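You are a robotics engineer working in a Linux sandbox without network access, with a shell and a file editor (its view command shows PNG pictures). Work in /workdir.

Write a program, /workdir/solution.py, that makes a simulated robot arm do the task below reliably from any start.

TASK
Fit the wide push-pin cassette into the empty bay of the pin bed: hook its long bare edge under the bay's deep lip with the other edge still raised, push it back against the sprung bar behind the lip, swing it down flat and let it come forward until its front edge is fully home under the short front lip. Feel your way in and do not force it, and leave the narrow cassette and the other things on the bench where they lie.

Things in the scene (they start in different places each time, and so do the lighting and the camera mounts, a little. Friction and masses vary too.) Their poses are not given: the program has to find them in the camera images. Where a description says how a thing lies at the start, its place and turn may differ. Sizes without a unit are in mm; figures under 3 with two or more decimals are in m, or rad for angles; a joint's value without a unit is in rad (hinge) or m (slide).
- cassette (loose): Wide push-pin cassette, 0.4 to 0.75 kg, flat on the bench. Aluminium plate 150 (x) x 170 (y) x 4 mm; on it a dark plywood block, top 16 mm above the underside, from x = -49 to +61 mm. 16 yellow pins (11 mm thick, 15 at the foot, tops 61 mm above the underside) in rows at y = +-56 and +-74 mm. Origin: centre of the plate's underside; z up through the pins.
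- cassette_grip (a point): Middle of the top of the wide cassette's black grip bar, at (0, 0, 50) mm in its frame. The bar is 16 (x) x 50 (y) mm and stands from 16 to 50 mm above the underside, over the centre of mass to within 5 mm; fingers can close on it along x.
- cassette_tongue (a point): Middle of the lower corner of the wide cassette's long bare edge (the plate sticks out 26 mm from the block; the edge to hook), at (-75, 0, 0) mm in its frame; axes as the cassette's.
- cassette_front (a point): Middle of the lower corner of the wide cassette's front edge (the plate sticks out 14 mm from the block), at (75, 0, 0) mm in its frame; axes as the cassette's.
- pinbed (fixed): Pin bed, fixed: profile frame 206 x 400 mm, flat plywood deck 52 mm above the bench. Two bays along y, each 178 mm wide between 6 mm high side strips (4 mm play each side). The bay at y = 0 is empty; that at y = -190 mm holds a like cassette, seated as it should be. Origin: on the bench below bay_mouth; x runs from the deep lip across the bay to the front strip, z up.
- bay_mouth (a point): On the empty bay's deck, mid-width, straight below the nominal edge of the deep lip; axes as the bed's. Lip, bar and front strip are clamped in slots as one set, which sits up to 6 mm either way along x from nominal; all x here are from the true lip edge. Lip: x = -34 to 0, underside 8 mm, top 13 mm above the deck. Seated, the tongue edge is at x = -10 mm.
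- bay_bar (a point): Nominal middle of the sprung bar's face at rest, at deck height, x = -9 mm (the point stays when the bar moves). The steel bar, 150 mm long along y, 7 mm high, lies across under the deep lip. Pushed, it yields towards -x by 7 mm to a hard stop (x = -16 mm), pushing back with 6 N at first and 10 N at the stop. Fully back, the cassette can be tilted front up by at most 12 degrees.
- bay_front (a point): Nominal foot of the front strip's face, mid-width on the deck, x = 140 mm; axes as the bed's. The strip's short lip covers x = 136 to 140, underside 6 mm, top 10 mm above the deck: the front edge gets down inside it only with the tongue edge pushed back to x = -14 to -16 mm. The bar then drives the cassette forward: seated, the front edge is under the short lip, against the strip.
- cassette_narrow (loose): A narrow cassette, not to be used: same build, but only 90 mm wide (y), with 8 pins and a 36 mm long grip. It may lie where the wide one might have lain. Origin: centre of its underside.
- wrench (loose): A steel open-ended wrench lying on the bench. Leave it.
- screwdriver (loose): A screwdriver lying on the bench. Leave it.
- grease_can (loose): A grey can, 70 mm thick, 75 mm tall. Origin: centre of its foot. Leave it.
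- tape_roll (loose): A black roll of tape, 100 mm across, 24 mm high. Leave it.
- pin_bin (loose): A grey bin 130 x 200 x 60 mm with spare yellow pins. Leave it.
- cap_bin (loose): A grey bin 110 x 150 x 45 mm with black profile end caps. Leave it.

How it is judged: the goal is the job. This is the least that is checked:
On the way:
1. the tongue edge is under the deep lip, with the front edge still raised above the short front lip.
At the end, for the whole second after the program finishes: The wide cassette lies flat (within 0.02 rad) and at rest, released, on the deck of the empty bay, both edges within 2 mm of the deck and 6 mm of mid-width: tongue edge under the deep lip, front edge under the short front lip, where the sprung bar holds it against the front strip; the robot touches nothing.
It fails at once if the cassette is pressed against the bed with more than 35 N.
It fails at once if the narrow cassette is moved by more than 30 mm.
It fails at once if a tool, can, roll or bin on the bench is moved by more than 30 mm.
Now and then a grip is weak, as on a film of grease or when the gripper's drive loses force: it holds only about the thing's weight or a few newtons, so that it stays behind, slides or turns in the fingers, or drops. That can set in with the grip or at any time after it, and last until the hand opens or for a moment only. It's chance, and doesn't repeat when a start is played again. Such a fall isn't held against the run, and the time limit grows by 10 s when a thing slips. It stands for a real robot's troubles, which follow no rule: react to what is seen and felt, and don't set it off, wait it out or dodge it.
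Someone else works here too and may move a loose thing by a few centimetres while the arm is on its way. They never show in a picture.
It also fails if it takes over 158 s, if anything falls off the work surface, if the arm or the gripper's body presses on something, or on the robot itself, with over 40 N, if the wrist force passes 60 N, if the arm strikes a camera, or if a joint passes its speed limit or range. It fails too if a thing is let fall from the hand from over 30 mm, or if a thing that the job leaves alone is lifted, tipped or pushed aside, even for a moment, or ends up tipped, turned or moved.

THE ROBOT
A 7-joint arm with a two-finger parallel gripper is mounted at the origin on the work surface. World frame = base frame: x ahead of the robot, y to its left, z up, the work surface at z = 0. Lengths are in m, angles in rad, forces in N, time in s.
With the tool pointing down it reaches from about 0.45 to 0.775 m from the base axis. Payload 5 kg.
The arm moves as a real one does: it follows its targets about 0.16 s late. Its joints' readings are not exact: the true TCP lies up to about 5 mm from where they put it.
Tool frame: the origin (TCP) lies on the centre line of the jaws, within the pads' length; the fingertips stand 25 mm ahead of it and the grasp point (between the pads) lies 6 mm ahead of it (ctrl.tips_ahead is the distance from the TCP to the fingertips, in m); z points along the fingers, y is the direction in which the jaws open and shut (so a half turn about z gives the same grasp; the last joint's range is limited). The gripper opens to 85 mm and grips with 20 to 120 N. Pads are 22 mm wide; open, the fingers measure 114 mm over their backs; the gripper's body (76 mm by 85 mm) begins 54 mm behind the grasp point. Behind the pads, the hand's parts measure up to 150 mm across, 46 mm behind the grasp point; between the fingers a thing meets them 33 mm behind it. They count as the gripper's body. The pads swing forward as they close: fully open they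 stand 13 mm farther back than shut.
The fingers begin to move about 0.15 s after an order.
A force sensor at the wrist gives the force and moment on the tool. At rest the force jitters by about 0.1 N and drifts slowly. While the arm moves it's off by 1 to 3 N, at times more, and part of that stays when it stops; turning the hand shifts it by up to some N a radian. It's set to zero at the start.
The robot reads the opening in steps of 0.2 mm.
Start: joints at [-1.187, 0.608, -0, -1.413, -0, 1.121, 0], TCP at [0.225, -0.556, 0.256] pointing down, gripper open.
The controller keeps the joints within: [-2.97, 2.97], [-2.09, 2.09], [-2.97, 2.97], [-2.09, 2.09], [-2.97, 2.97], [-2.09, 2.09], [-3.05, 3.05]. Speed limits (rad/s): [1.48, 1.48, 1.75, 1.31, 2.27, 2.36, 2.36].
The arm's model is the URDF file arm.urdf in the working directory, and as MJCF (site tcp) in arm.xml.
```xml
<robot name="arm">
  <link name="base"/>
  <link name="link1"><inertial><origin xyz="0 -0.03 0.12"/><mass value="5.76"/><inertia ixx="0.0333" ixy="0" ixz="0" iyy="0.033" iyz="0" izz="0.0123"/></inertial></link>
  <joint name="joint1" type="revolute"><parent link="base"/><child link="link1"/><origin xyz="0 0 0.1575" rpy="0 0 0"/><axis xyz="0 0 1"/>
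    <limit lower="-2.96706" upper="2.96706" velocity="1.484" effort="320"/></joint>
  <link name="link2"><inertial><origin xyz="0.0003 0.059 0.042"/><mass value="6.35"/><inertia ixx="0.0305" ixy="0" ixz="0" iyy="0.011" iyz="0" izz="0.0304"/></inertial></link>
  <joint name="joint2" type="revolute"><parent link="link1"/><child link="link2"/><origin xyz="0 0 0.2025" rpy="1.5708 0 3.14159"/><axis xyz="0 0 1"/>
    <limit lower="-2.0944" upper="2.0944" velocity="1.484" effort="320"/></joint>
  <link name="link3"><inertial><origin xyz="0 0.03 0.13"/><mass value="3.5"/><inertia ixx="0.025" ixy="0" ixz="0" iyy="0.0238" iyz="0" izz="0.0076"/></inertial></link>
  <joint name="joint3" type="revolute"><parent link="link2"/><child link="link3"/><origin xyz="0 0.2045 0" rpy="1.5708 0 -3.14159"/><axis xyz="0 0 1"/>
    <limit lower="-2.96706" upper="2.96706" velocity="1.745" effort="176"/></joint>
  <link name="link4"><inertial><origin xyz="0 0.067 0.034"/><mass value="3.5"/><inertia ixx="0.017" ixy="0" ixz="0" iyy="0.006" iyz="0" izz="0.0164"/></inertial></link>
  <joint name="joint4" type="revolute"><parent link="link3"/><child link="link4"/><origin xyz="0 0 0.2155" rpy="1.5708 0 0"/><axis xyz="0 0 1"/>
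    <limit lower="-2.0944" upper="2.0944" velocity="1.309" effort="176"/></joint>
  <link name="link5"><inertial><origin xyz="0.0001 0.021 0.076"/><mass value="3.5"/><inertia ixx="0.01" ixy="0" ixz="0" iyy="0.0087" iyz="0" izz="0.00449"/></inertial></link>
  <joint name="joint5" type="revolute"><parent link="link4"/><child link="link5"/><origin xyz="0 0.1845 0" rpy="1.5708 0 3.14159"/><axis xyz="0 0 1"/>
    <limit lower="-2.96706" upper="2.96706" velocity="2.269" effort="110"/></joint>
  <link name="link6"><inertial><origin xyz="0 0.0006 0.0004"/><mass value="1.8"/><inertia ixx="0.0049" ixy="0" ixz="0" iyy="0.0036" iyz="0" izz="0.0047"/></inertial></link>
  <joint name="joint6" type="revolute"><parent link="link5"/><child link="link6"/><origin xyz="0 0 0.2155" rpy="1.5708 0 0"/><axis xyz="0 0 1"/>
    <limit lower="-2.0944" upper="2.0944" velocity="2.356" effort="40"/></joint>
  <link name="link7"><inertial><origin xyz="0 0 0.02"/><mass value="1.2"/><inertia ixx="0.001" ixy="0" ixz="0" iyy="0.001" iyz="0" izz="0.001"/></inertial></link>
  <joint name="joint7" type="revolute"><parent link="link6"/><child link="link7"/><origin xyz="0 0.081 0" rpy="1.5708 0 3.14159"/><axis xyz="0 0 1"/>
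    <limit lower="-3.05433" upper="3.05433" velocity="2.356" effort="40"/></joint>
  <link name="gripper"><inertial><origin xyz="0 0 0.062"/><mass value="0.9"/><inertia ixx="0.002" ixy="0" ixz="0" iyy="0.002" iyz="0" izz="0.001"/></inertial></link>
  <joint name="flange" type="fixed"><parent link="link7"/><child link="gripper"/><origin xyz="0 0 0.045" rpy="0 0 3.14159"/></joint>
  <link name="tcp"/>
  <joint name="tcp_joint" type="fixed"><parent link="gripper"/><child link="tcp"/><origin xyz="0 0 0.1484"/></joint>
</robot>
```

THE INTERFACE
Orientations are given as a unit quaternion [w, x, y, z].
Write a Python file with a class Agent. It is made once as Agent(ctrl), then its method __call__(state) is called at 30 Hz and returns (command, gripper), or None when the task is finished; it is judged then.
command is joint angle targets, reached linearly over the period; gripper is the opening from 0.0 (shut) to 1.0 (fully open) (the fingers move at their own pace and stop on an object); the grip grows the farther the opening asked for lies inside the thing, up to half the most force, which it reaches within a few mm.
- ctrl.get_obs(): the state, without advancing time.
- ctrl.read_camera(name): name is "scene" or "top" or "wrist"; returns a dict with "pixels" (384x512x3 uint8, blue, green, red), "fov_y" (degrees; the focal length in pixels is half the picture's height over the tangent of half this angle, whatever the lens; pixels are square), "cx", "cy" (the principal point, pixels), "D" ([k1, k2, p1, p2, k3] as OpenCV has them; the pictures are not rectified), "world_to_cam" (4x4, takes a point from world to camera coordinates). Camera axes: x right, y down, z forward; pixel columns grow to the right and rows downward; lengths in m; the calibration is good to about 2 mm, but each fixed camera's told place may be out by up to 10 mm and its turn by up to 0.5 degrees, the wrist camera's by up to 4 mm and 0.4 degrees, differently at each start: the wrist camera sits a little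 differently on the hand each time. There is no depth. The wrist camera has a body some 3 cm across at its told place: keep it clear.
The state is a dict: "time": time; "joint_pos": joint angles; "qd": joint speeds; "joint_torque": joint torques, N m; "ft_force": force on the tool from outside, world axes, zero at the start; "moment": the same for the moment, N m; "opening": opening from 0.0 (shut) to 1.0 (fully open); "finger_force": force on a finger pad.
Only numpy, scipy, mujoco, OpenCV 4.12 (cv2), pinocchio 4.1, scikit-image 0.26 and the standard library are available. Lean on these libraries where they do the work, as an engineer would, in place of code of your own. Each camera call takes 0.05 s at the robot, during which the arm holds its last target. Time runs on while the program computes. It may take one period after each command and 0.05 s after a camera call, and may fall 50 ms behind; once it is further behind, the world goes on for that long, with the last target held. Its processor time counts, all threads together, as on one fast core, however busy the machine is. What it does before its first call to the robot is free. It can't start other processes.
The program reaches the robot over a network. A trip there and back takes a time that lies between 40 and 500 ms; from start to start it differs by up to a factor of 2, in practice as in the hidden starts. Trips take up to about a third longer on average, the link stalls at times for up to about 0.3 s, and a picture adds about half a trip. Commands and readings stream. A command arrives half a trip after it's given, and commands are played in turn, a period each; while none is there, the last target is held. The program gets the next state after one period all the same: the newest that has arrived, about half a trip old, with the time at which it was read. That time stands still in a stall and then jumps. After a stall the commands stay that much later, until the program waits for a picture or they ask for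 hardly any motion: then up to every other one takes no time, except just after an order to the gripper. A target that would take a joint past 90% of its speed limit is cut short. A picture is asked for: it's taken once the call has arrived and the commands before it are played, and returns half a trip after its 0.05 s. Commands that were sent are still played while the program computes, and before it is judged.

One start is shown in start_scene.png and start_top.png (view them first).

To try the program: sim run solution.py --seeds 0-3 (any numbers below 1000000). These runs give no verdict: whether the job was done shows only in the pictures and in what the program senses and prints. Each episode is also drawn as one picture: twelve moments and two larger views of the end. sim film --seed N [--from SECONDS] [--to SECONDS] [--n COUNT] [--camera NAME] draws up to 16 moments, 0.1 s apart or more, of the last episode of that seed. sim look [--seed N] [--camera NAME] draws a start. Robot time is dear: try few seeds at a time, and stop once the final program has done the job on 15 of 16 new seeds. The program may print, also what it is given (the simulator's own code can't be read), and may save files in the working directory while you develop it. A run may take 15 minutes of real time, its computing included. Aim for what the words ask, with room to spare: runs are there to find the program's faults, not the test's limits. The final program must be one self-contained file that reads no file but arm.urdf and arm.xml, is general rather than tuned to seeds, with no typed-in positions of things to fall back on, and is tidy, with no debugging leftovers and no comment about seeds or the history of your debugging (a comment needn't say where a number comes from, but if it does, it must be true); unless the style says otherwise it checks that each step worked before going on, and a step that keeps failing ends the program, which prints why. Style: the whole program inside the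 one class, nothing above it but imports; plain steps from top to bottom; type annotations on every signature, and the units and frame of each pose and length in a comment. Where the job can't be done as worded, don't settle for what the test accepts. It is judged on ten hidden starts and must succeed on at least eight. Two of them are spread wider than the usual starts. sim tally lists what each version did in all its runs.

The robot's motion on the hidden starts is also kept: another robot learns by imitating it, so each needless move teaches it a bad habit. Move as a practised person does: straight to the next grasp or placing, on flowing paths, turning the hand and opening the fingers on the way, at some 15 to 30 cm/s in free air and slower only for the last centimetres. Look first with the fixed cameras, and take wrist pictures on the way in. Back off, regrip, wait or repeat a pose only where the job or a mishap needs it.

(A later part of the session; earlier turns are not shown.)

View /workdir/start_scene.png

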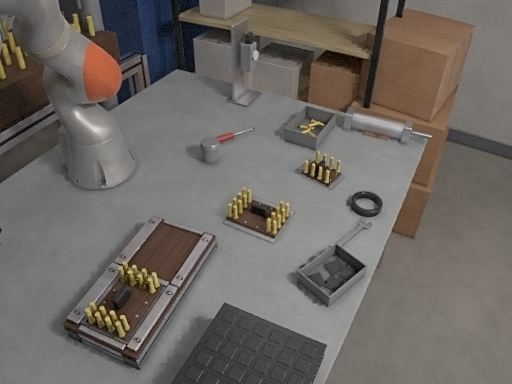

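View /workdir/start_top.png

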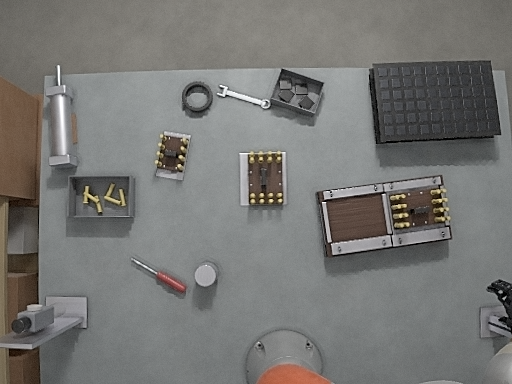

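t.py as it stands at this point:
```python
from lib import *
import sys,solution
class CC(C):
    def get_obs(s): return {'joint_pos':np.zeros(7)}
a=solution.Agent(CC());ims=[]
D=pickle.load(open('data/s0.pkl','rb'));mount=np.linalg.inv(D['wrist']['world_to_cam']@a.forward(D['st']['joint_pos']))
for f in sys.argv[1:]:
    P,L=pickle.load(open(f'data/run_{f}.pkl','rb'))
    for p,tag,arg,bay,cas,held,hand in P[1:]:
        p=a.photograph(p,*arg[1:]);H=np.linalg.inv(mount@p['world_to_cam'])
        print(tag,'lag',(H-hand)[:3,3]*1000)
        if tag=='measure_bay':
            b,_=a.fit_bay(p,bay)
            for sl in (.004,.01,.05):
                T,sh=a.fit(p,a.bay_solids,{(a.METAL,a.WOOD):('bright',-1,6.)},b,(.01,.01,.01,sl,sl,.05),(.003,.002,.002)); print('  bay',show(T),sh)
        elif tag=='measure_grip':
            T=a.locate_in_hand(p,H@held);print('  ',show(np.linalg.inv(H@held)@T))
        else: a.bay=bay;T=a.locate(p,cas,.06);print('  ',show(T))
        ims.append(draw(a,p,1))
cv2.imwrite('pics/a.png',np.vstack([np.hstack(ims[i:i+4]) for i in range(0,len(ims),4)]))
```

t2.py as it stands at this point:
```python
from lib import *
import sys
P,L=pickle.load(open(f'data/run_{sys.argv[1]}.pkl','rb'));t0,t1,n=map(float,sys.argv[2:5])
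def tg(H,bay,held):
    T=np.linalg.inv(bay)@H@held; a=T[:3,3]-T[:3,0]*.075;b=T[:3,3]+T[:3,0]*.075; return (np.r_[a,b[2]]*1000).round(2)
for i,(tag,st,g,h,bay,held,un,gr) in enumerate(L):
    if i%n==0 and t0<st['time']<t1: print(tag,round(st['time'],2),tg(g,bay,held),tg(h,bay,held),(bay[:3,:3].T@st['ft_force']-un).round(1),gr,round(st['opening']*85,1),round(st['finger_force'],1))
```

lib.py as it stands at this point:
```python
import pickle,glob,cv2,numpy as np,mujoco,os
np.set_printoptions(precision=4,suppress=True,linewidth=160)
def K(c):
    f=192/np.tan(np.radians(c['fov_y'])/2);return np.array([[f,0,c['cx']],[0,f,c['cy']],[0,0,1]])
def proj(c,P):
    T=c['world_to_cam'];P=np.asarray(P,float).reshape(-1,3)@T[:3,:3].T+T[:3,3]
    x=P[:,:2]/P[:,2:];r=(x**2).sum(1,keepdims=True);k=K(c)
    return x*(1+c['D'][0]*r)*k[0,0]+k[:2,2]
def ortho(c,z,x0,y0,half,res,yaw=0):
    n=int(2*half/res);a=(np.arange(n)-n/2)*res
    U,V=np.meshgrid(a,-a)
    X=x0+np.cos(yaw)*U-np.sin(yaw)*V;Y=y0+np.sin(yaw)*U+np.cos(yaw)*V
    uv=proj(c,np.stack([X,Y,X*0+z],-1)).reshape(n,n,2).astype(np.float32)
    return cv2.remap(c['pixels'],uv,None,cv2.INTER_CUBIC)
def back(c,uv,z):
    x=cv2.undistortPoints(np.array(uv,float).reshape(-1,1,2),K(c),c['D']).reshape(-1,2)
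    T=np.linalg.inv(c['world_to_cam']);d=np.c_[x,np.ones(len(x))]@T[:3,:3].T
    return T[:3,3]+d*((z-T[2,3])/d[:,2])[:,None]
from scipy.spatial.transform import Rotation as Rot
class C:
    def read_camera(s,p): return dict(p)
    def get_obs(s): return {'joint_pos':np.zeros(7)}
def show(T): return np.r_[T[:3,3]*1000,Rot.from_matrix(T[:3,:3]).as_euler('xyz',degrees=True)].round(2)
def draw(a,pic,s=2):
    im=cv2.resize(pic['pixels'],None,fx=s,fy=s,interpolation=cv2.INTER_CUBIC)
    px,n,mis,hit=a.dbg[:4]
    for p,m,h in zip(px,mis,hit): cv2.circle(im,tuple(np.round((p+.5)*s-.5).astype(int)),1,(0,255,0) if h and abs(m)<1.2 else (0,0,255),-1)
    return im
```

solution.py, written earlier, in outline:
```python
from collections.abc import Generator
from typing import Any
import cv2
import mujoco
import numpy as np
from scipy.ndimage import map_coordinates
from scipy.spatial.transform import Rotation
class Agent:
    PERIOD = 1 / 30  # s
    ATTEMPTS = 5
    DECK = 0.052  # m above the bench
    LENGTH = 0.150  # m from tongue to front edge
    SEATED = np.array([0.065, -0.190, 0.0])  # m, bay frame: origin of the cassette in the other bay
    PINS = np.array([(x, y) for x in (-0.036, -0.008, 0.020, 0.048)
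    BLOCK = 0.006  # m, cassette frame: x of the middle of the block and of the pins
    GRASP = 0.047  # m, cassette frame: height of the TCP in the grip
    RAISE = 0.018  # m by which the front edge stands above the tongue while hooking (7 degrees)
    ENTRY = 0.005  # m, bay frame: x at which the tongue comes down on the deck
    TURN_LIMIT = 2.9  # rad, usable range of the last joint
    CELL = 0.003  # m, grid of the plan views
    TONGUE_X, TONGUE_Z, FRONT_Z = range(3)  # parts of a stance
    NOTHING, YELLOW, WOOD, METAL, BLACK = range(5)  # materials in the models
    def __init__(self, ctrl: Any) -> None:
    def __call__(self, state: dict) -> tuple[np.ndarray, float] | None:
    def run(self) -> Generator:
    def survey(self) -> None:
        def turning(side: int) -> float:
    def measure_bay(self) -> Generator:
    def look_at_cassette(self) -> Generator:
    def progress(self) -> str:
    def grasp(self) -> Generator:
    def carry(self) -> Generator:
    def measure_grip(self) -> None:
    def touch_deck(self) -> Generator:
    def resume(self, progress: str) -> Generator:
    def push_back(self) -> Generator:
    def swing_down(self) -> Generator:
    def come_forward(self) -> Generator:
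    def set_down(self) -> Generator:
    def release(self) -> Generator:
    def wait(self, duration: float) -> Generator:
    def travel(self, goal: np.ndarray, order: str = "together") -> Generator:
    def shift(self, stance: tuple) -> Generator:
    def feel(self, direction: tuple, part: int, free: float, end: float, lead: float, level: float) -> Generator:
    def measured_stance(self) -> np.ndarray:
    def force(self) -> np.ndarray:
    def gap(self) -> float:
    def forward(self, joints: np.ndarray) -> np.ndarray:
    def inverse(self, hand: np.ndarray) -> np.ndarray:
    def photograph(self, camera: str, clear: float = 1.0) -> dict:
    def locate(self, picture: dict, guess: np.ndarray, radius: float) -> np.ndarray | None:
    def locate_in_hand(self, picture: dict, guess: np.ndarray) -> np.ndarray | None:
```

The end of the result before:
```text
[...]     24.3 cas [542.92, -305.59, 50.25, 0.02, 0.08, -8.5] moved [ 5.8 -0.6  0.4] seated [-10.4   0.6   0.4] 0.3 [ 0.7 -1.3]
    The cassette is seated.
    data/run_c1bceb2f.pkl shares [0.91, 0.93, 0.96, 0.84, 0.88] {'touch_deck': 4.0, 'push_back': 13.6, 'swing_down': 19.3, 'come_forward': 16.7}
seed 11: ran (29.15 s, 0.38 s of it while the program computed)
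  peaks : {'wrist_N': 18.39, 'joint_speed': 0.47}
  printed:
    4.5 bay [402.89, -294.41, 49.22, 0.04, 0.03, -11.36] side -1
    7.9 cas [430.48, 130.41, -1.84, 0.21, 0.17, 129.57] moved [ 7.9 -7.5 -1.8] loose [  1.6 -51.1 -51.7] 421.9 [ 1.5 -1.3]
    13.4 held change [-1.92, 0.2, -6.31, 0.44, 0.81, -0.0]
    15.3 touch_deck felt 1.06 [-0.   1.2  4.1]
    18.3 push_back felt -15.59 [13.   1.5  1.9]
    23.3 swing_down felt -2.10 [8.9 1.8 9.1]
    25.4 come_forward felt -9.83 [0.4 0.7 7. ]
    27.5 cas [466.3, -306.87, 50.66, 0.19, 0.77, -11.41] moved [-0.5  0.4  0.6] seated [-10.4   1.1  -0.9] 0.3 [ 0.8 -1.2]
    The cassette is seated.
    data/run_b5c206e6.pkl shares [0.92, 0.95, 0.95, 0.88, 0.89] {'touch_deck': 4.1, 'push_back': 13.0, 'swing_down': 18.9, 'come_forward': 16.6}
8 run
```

```bash
cd /workdir; python t.py 62f97142 b5c206e6 2>&1 | tail -30; python t2.py b5c206e6 7.9 13.5 4; python t2.py 62f97142 14 33 40
```

```bash
cd /workdir; cat > t3.py <<'E'
from lib import *
import solution
a=solution.Agent(C());ims=[]
D=pickle.load(open('data/s0.pkl','rb'));mount=np.linalg.inv(D['wrist']['world_to_cam']@a.forward(D['st']['joint_pos']))
rows=[]
for f,fr in dict(e87163e9=-1.71,**{'32f4e3bf':-.42,'7be55a39':.24,'b1571c4b':-.91,'b82cc596':-2.15,'c1bceb2f':-.99,'b5c206e6':-2.1,'89c0618d':.3,'ef25604c':-.74,'236b494e':-1.17,'9f7e723d':-.87}).items():
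    P,L=pickle.load(open(f'data/run_{f}.pkl','rb'))
    p=a.photograph(P[1][0]);b,_=a.fit_bay(p,P[1][3])
    T,sh=a.fit(p,a.bay_solids,{(a.METAL,a.WOOD):('bright',-1,6.)},b,(.01,.01,.01,.05,.05,.05),(.003,.002,.002))
    c=P[3][4];az=np.arctan2(c[1,3],c[0,3]);n=c[:3,2]
    rad=np.degrees(n[0]*np.cos(az)+n[1]*np.sin(az))
    a.bay=b;e=a.locate(a.photograph(P[-1][0]),P[-1][4],.06)
    ch=show(np.linalg.inv(P[3][5])@P[4][5])[4]
    rows.append([fr,show(T)[4],show(c)[4],rad,ch,show(e)[4],np.hypot(*b[:2,3])])
    if len(ims)<2 and f in('b1571c4b',):pass
print(np.array(rows));print(np.corrcoef(np.array(rows).T)[0])
for f in ('62f97142',):
    P,L=pickle.load(open(f'data/run_{f}.pkl','rb'))
    for i in (2,3,5):
        p,tag,arg,bay,cas,held,hand=P[i];p=a.photograph(p,*arg[1:]);H=np.linalg.inv(mount@p['world_to_cam'])
        print(a.fit_cassette(p,H@held if i>2 else P[3][4],(.01,.01,.01,.05,.05,.1))[1],a.dbg[3].mean());ims.append(draw(a,p,2))
cv2.imwrite('pics/b.png',np.hstack(ims[:2]))
E
python t3.py
```

View /workdir/pics/b.png

```text
measure_bay lag [-1.724  -5.0784  0.8533]
  bay [ 402.68 -271.4    51.94    0.05   -0.      5.89] 0.92
  bay [ 402.67 -271.41   51.93    0.12    0.      5.88] 0.92
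  bay [ 402.66 -271.41   51.86    0.18   -0.02    5.86] 0.9133333333333333
look_at_cassette lag [ 2.6544 -3.7696  0.3539]
   [ 433.18  390.71    0.69    0.03   -0.32 -162.35]
measure_grip lag [ 1.3217  2.5851 -0.246 ]
   [-1.89  0.38 -0.16  0.12  0.33 -0.04]
look_at_cassette lag [-1.4129 -0.0417 -5.1842]
   [ 479.17 -263.65   58.17   -0.37   -3.66    5.92]
measure_grip lag [-0.0796  0.1093 -3.2044]
Traceback (most recent call last):
  File "/workdir/t.py", line 17, in <module>
    T=a.locate_in_hand(p,H@held);print('  ',show(np.linalg.inv(H@held)@T))
                                                 ~~~~~~~~~~~~~~~~~~~~~^~
ValueError: matmul: Input operand 1 does not have enough dimensions (has 0, gufunc core with signature (n?,k),(k,m?)->(n?,m?) requires 1)
grasp 8.03 [ -6.16 379.83  40.6   40.42] [ -7.48 380.66  43.5   43.38] [1.7 2.2 0. ] 1.0 85.1 0.0
grasp 8.18 [ -1.78 376.94  28.42  28.01] [ -7.49 380.69  43.5   43.38] [1.8 2.2 0. ] 1.0 85.1 0.0
grasp 8.28 [  1.43 374.77   9.19   8.63] [ -7.49 380.69  43.5   43.38] [1.8 2.2 0.1] 1.0 85.1 0.0
grasp 8.44 [  1.59 374.65 -12.92 -13.5 ] [ -7.49 380.7   43.5   43.38] [1.8 2.2 0. ] 1.0 85.1 0.0
grasp 8.57 [  1.6  374.64 -33.03 -33.6 ] [ -7.44 380.65  43.44  43.32] [1.7 2.2 0.3] 1.0 85.1 0.0
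grasp 8.71 [  1.61 374.63 -46.73 -47.31] [ -6.29 380.01  41.    40.81] [0.9 2.4 0.9] 0.0 85.1 0.0
grasp 8.82 [  1.61 374.63 -51.09 -51.66] [ -3.76 378.44  34.4   34.08] [1.4 2.1 1.5] 0.0 85.1 0.0
grasp 8.97 [  1.61 374.63 -51.09 -51.66] [  0.17 375.89  17.03  16.51] [0. 0. 0.] 0.0 85.1 0.0
grasp 9.08 [  1.61 374.63 -51.09 -51.66] [  1.4  375.07  -0.75  -1.31] [0. 0. 0.] 0.0 85.1 0.0
grasp 9.23 [  1.61 374.63 -51.09 -51.66] [  1.68 374.78 -23.88 -24.45] [0. 0. 0.] 0.0 85.1 0.0
grasp 9.37 [  1.61 374.63 -51.09 -51.66] [  1.62 374.65 -39.96 -40.52] [0. 0. 0.] 0.0 84.5 0.0
grasp 9.5 [  1.61 374.63 -51.09 -51.66] [  1.53 374.59 -48.26 -48.82] [0. 0. 0.] 0.0 67.1 0.0
grasp 9.64 [  1.61 374.63 -51.09 -51.66] [  1.56 374.6  -50.57 -51.14] [0. 0. 0.] 0.0 46.3 0.0
grasp 9.76 [  1.61 374.63 -51.09 -51.66] [  1.6  374.62 -50.96 -51.53] [-0.3  0.   0.1] 0.0 28.1 0.0
carry 9.9 [  1.61 374.63 -50.76 -51.34] [  1.51 374.7  -50.94 -51.48] [-4.1 -0.1 13.7] 0.0 15.0 58.8
carry 10.03 [  1.6  374.63 -43.09 -43.66] [  1.52 374.7  -50.94 -51.48] [-4.3 -0.1 13.9] 0.0 15.0 58.8
carry 10.14 [  1.6  374.64 -26.73 -27.31] [  1.51 374.7  -50.94 -51.49] [-4.3 -0.1 14. ] 0.0 15.0 58.8
carry 10.31 [  1.59 374.66  -5.09  -5.66] [  1.51 374.71 -50.94 -51.48] [-4.3  0.  14. ] 0.0 15.0 58.8
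carry 10.43 [  1.61 374.57  17.35  16.78] [  1.52 374.7  -50.94 -51.48] [-4.3 -0.  14. ] 0.0 15.0 58.8
carry 10.55 [  3.82 368.77  35.81  35.49] [  1.49 374.69 -50.91 -51.45] [-3.4  0.5  8.1] 0.0 15.0 58.4
carry 10.66 [  8.93 354.22  46.38  46.68] [  1.44 374.55 -49.54 -50.09] [-0.2 -0.1 -5.3] 0.0 15.0 58.4
carry 10.83 [ 15.73 331.56  47.71  48.98] [  1.42 374.54 -37.12 -37.66] [-0.4 -0.1 -5.7] 0.0 14.7 64.2
carry 10.96 [ 22.62 301.98  47.1   49.65] [  1.54 374.61 -20.66 -21.2 ] [ 0.4  0.3 -5.2] 0.0 14.7 64.2
carry 11.09 [ 28.08 267.19  46.37  50.46] [  1.67 374.67   0.61   0.05] [-0.6 -0.8 -4.4] 0.0 14.7 64.2
carry 11.17 [ 31.06 229.27  45.55  51.38] [  1.9  374.18  12.65  12.12] [-1.1  1.2 -4. ] 0.0 14.7 64.2
carry 11.35 [ 31.25 190.42  44.68  52.37] [  5.32 364.97  36.51  36.36] [-1.   0.7 -3. ] 0.0 14.7 64.3
carry 11.51 [ 29.   152.55  43.8   53.4 ] [ 11.9  344.98  45.6   46.3 ] [-1.   1.  -3.8] 0.0 14.7 64.3
carry 11.62 [ 25.12 117.11  42.95  54.41] [ 17.79 323.35  46.86  48.49] [-0.8  0.6 -3.9] 0.0 14.7 64.3
carry 11.75 [20.47 85.08 42.15 55.37] [ 23.89 294.73  46.71  49.58] [ 1.9  0.6 -3.9] 0.0 14.7 64.3
carry 11.84 [15.78 57.17 41.44 56.22] [ 27.53 270.98  46.3   50.22] [ 0.1 -0.9 -3.8] 0.0 14.7 64.3
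carry 12.04 [11.59 34.04 40.85 56.94] [ 31.4  214.54  45.12  51.61] [-0.7 -0.8 -4.1] 0.0 14.7 64.3
carry 12.18 [ 8.23 16.39 40.41 57.49] [ 30.66 176.22  44.25  52.6 ] [-0.5 -0.5 -4.7] 0.0 14.7 64.3
carry 12.28 [ 5.98  4.91 40.12 57.85] [ 28.37 146.14  43.55  53.4 ] [-0.6 -3.6 -3.9] 0.0 14.7 64.3
carry 12.43 [ 5.02  0.12 40.   58.  ] [ 24.03 109.49  42.66  54.44] [-1.  -3.5 -4. ] 0.0 14.7 64.3
set_down 15.49 [ 5.   -0.01 40.   58.  ] [ 4.75  0.17 39.79 57.71] [ 4.4 -2.7 -6.9] 0.0 14.9 59.2
set_down 16.88 [ 5.   -0.01 35.86 53.86] [ 4.75  0.16 37.09 55.01] [ 4.3 -2.9 -6.9] 0.0 14.9 59.2
set_down 18.2 [ 5.   -0.01 32.3  50.3 ] [ 4.74  0.17 33.63 51.54] [ 4.3 -2.7 -6.8] 0.0 14.9 59.2
set_down 19.51 [ 4.99 -0.01 28.84 46.84] [ 4.75  0.17 30.19 48.11] [ 4.6 -2.7 -6.8] 0.0 14.9 59.2
set_down 20.86 [ 4.99 -0.01 25.31 43.31] [ 4.75  0.16 26.63 44.55] [ 4.4 -2.7 -6.7] 0.0 14.9 59.2
set_down 22.17 [ 4.99 -0.01 21.87 39.87] [ 4.75  0.16 23.23 41.14] [ 4.3 -2.7 -6.8] 0.0 14.9 59.2
set_down 23.52 [ 4.99 -0.02 18.36 36.36] [ 4.75  0.16 19.71 37.62] [ 4.5 -2.8 -6.7] 0.0 14.9 59.2
set_down 24.87 [ 4.99 -0.02 14.86 32.86] [ 4.74  0.16 16.15 34.06] [ 4.5 -2.7 -6.9] 0.0 14.9 59.2
set_down 26.2 [ 4.99 -0.02 11.36 29.36] [ 4.75  0.15 12.69 30.6 ] [ 4.3 -2.7 -6.8] 0.0 14.9 59.2
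set_down 27.52 [ 4.99 -0.02  7.85 25.85] [ 4.74  0.16  9.21 27.12] [ 4.2 -2.8 -6.7] 0.0 14.9 59.2
set_down 28.85 [ 4.99 -0.02  4.36 22.36] [ 4.75  0.15  5.73 23.64] [ 4.2 -2.7 -7. ] 0.0 14.9 59.2
set_down 30.2 [ 4.99 -0.02  0.92 18.92] [ 4.75  0.16  2.23 20.15] [ 4.3 -2.7 -6.6] 0.0 14.9 59.2
look_at_cassette 31.52 [ 5.   -0.01 33.68 51.68] [ 5.07  0.02 -0.71 17.3 ] [ 4.1 -2.7  0.5] 1.0 24.5 0.0
```

```text
[[-1.71    0.11   -0.26    0.4543  0.61    0.64    0.5605]
 [-0.42    0.16    0.48    0.3865 -0.06    0.4     0.5376]
 [ 0.24   -0.1    -0.49    0.4376  0.15    0.27    0.4581]
 [-0.91    0.3     0.23    0.0879  0.11    0.67    0.4787]
 [-2.15    0.11   -0.1     0.0214  0.56    1.07    0.4812]
 [-0.99    0.01   -0.29    0.2994  0.19    0.18    0.5632]
 [-2.1     0.49    0.17    0.1236  0.81    0.84    0.499 ]
 [ 0.3    -0.2     0.04    0.0949 -0.24    0.19    0.5611]
 [-0.74   -0.29    0.13    0.1461  0.23    0.17    0.426 ]
 [-1.17    0.29   -0.26    0.3052  0.17    0.36    0.4971]
 [-0.87    0.02   -0.03    0.3369  0.45    0.68    0.5242]]
[ 1.     -0.6233 -0.0244  0.2617 -0.8549 -0.769   0.0224]
0.7057291666666666 0.7317708333333334
0.6780487804878049 0.8048780487804879
0.6634146341463415 0.824390243902439
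```

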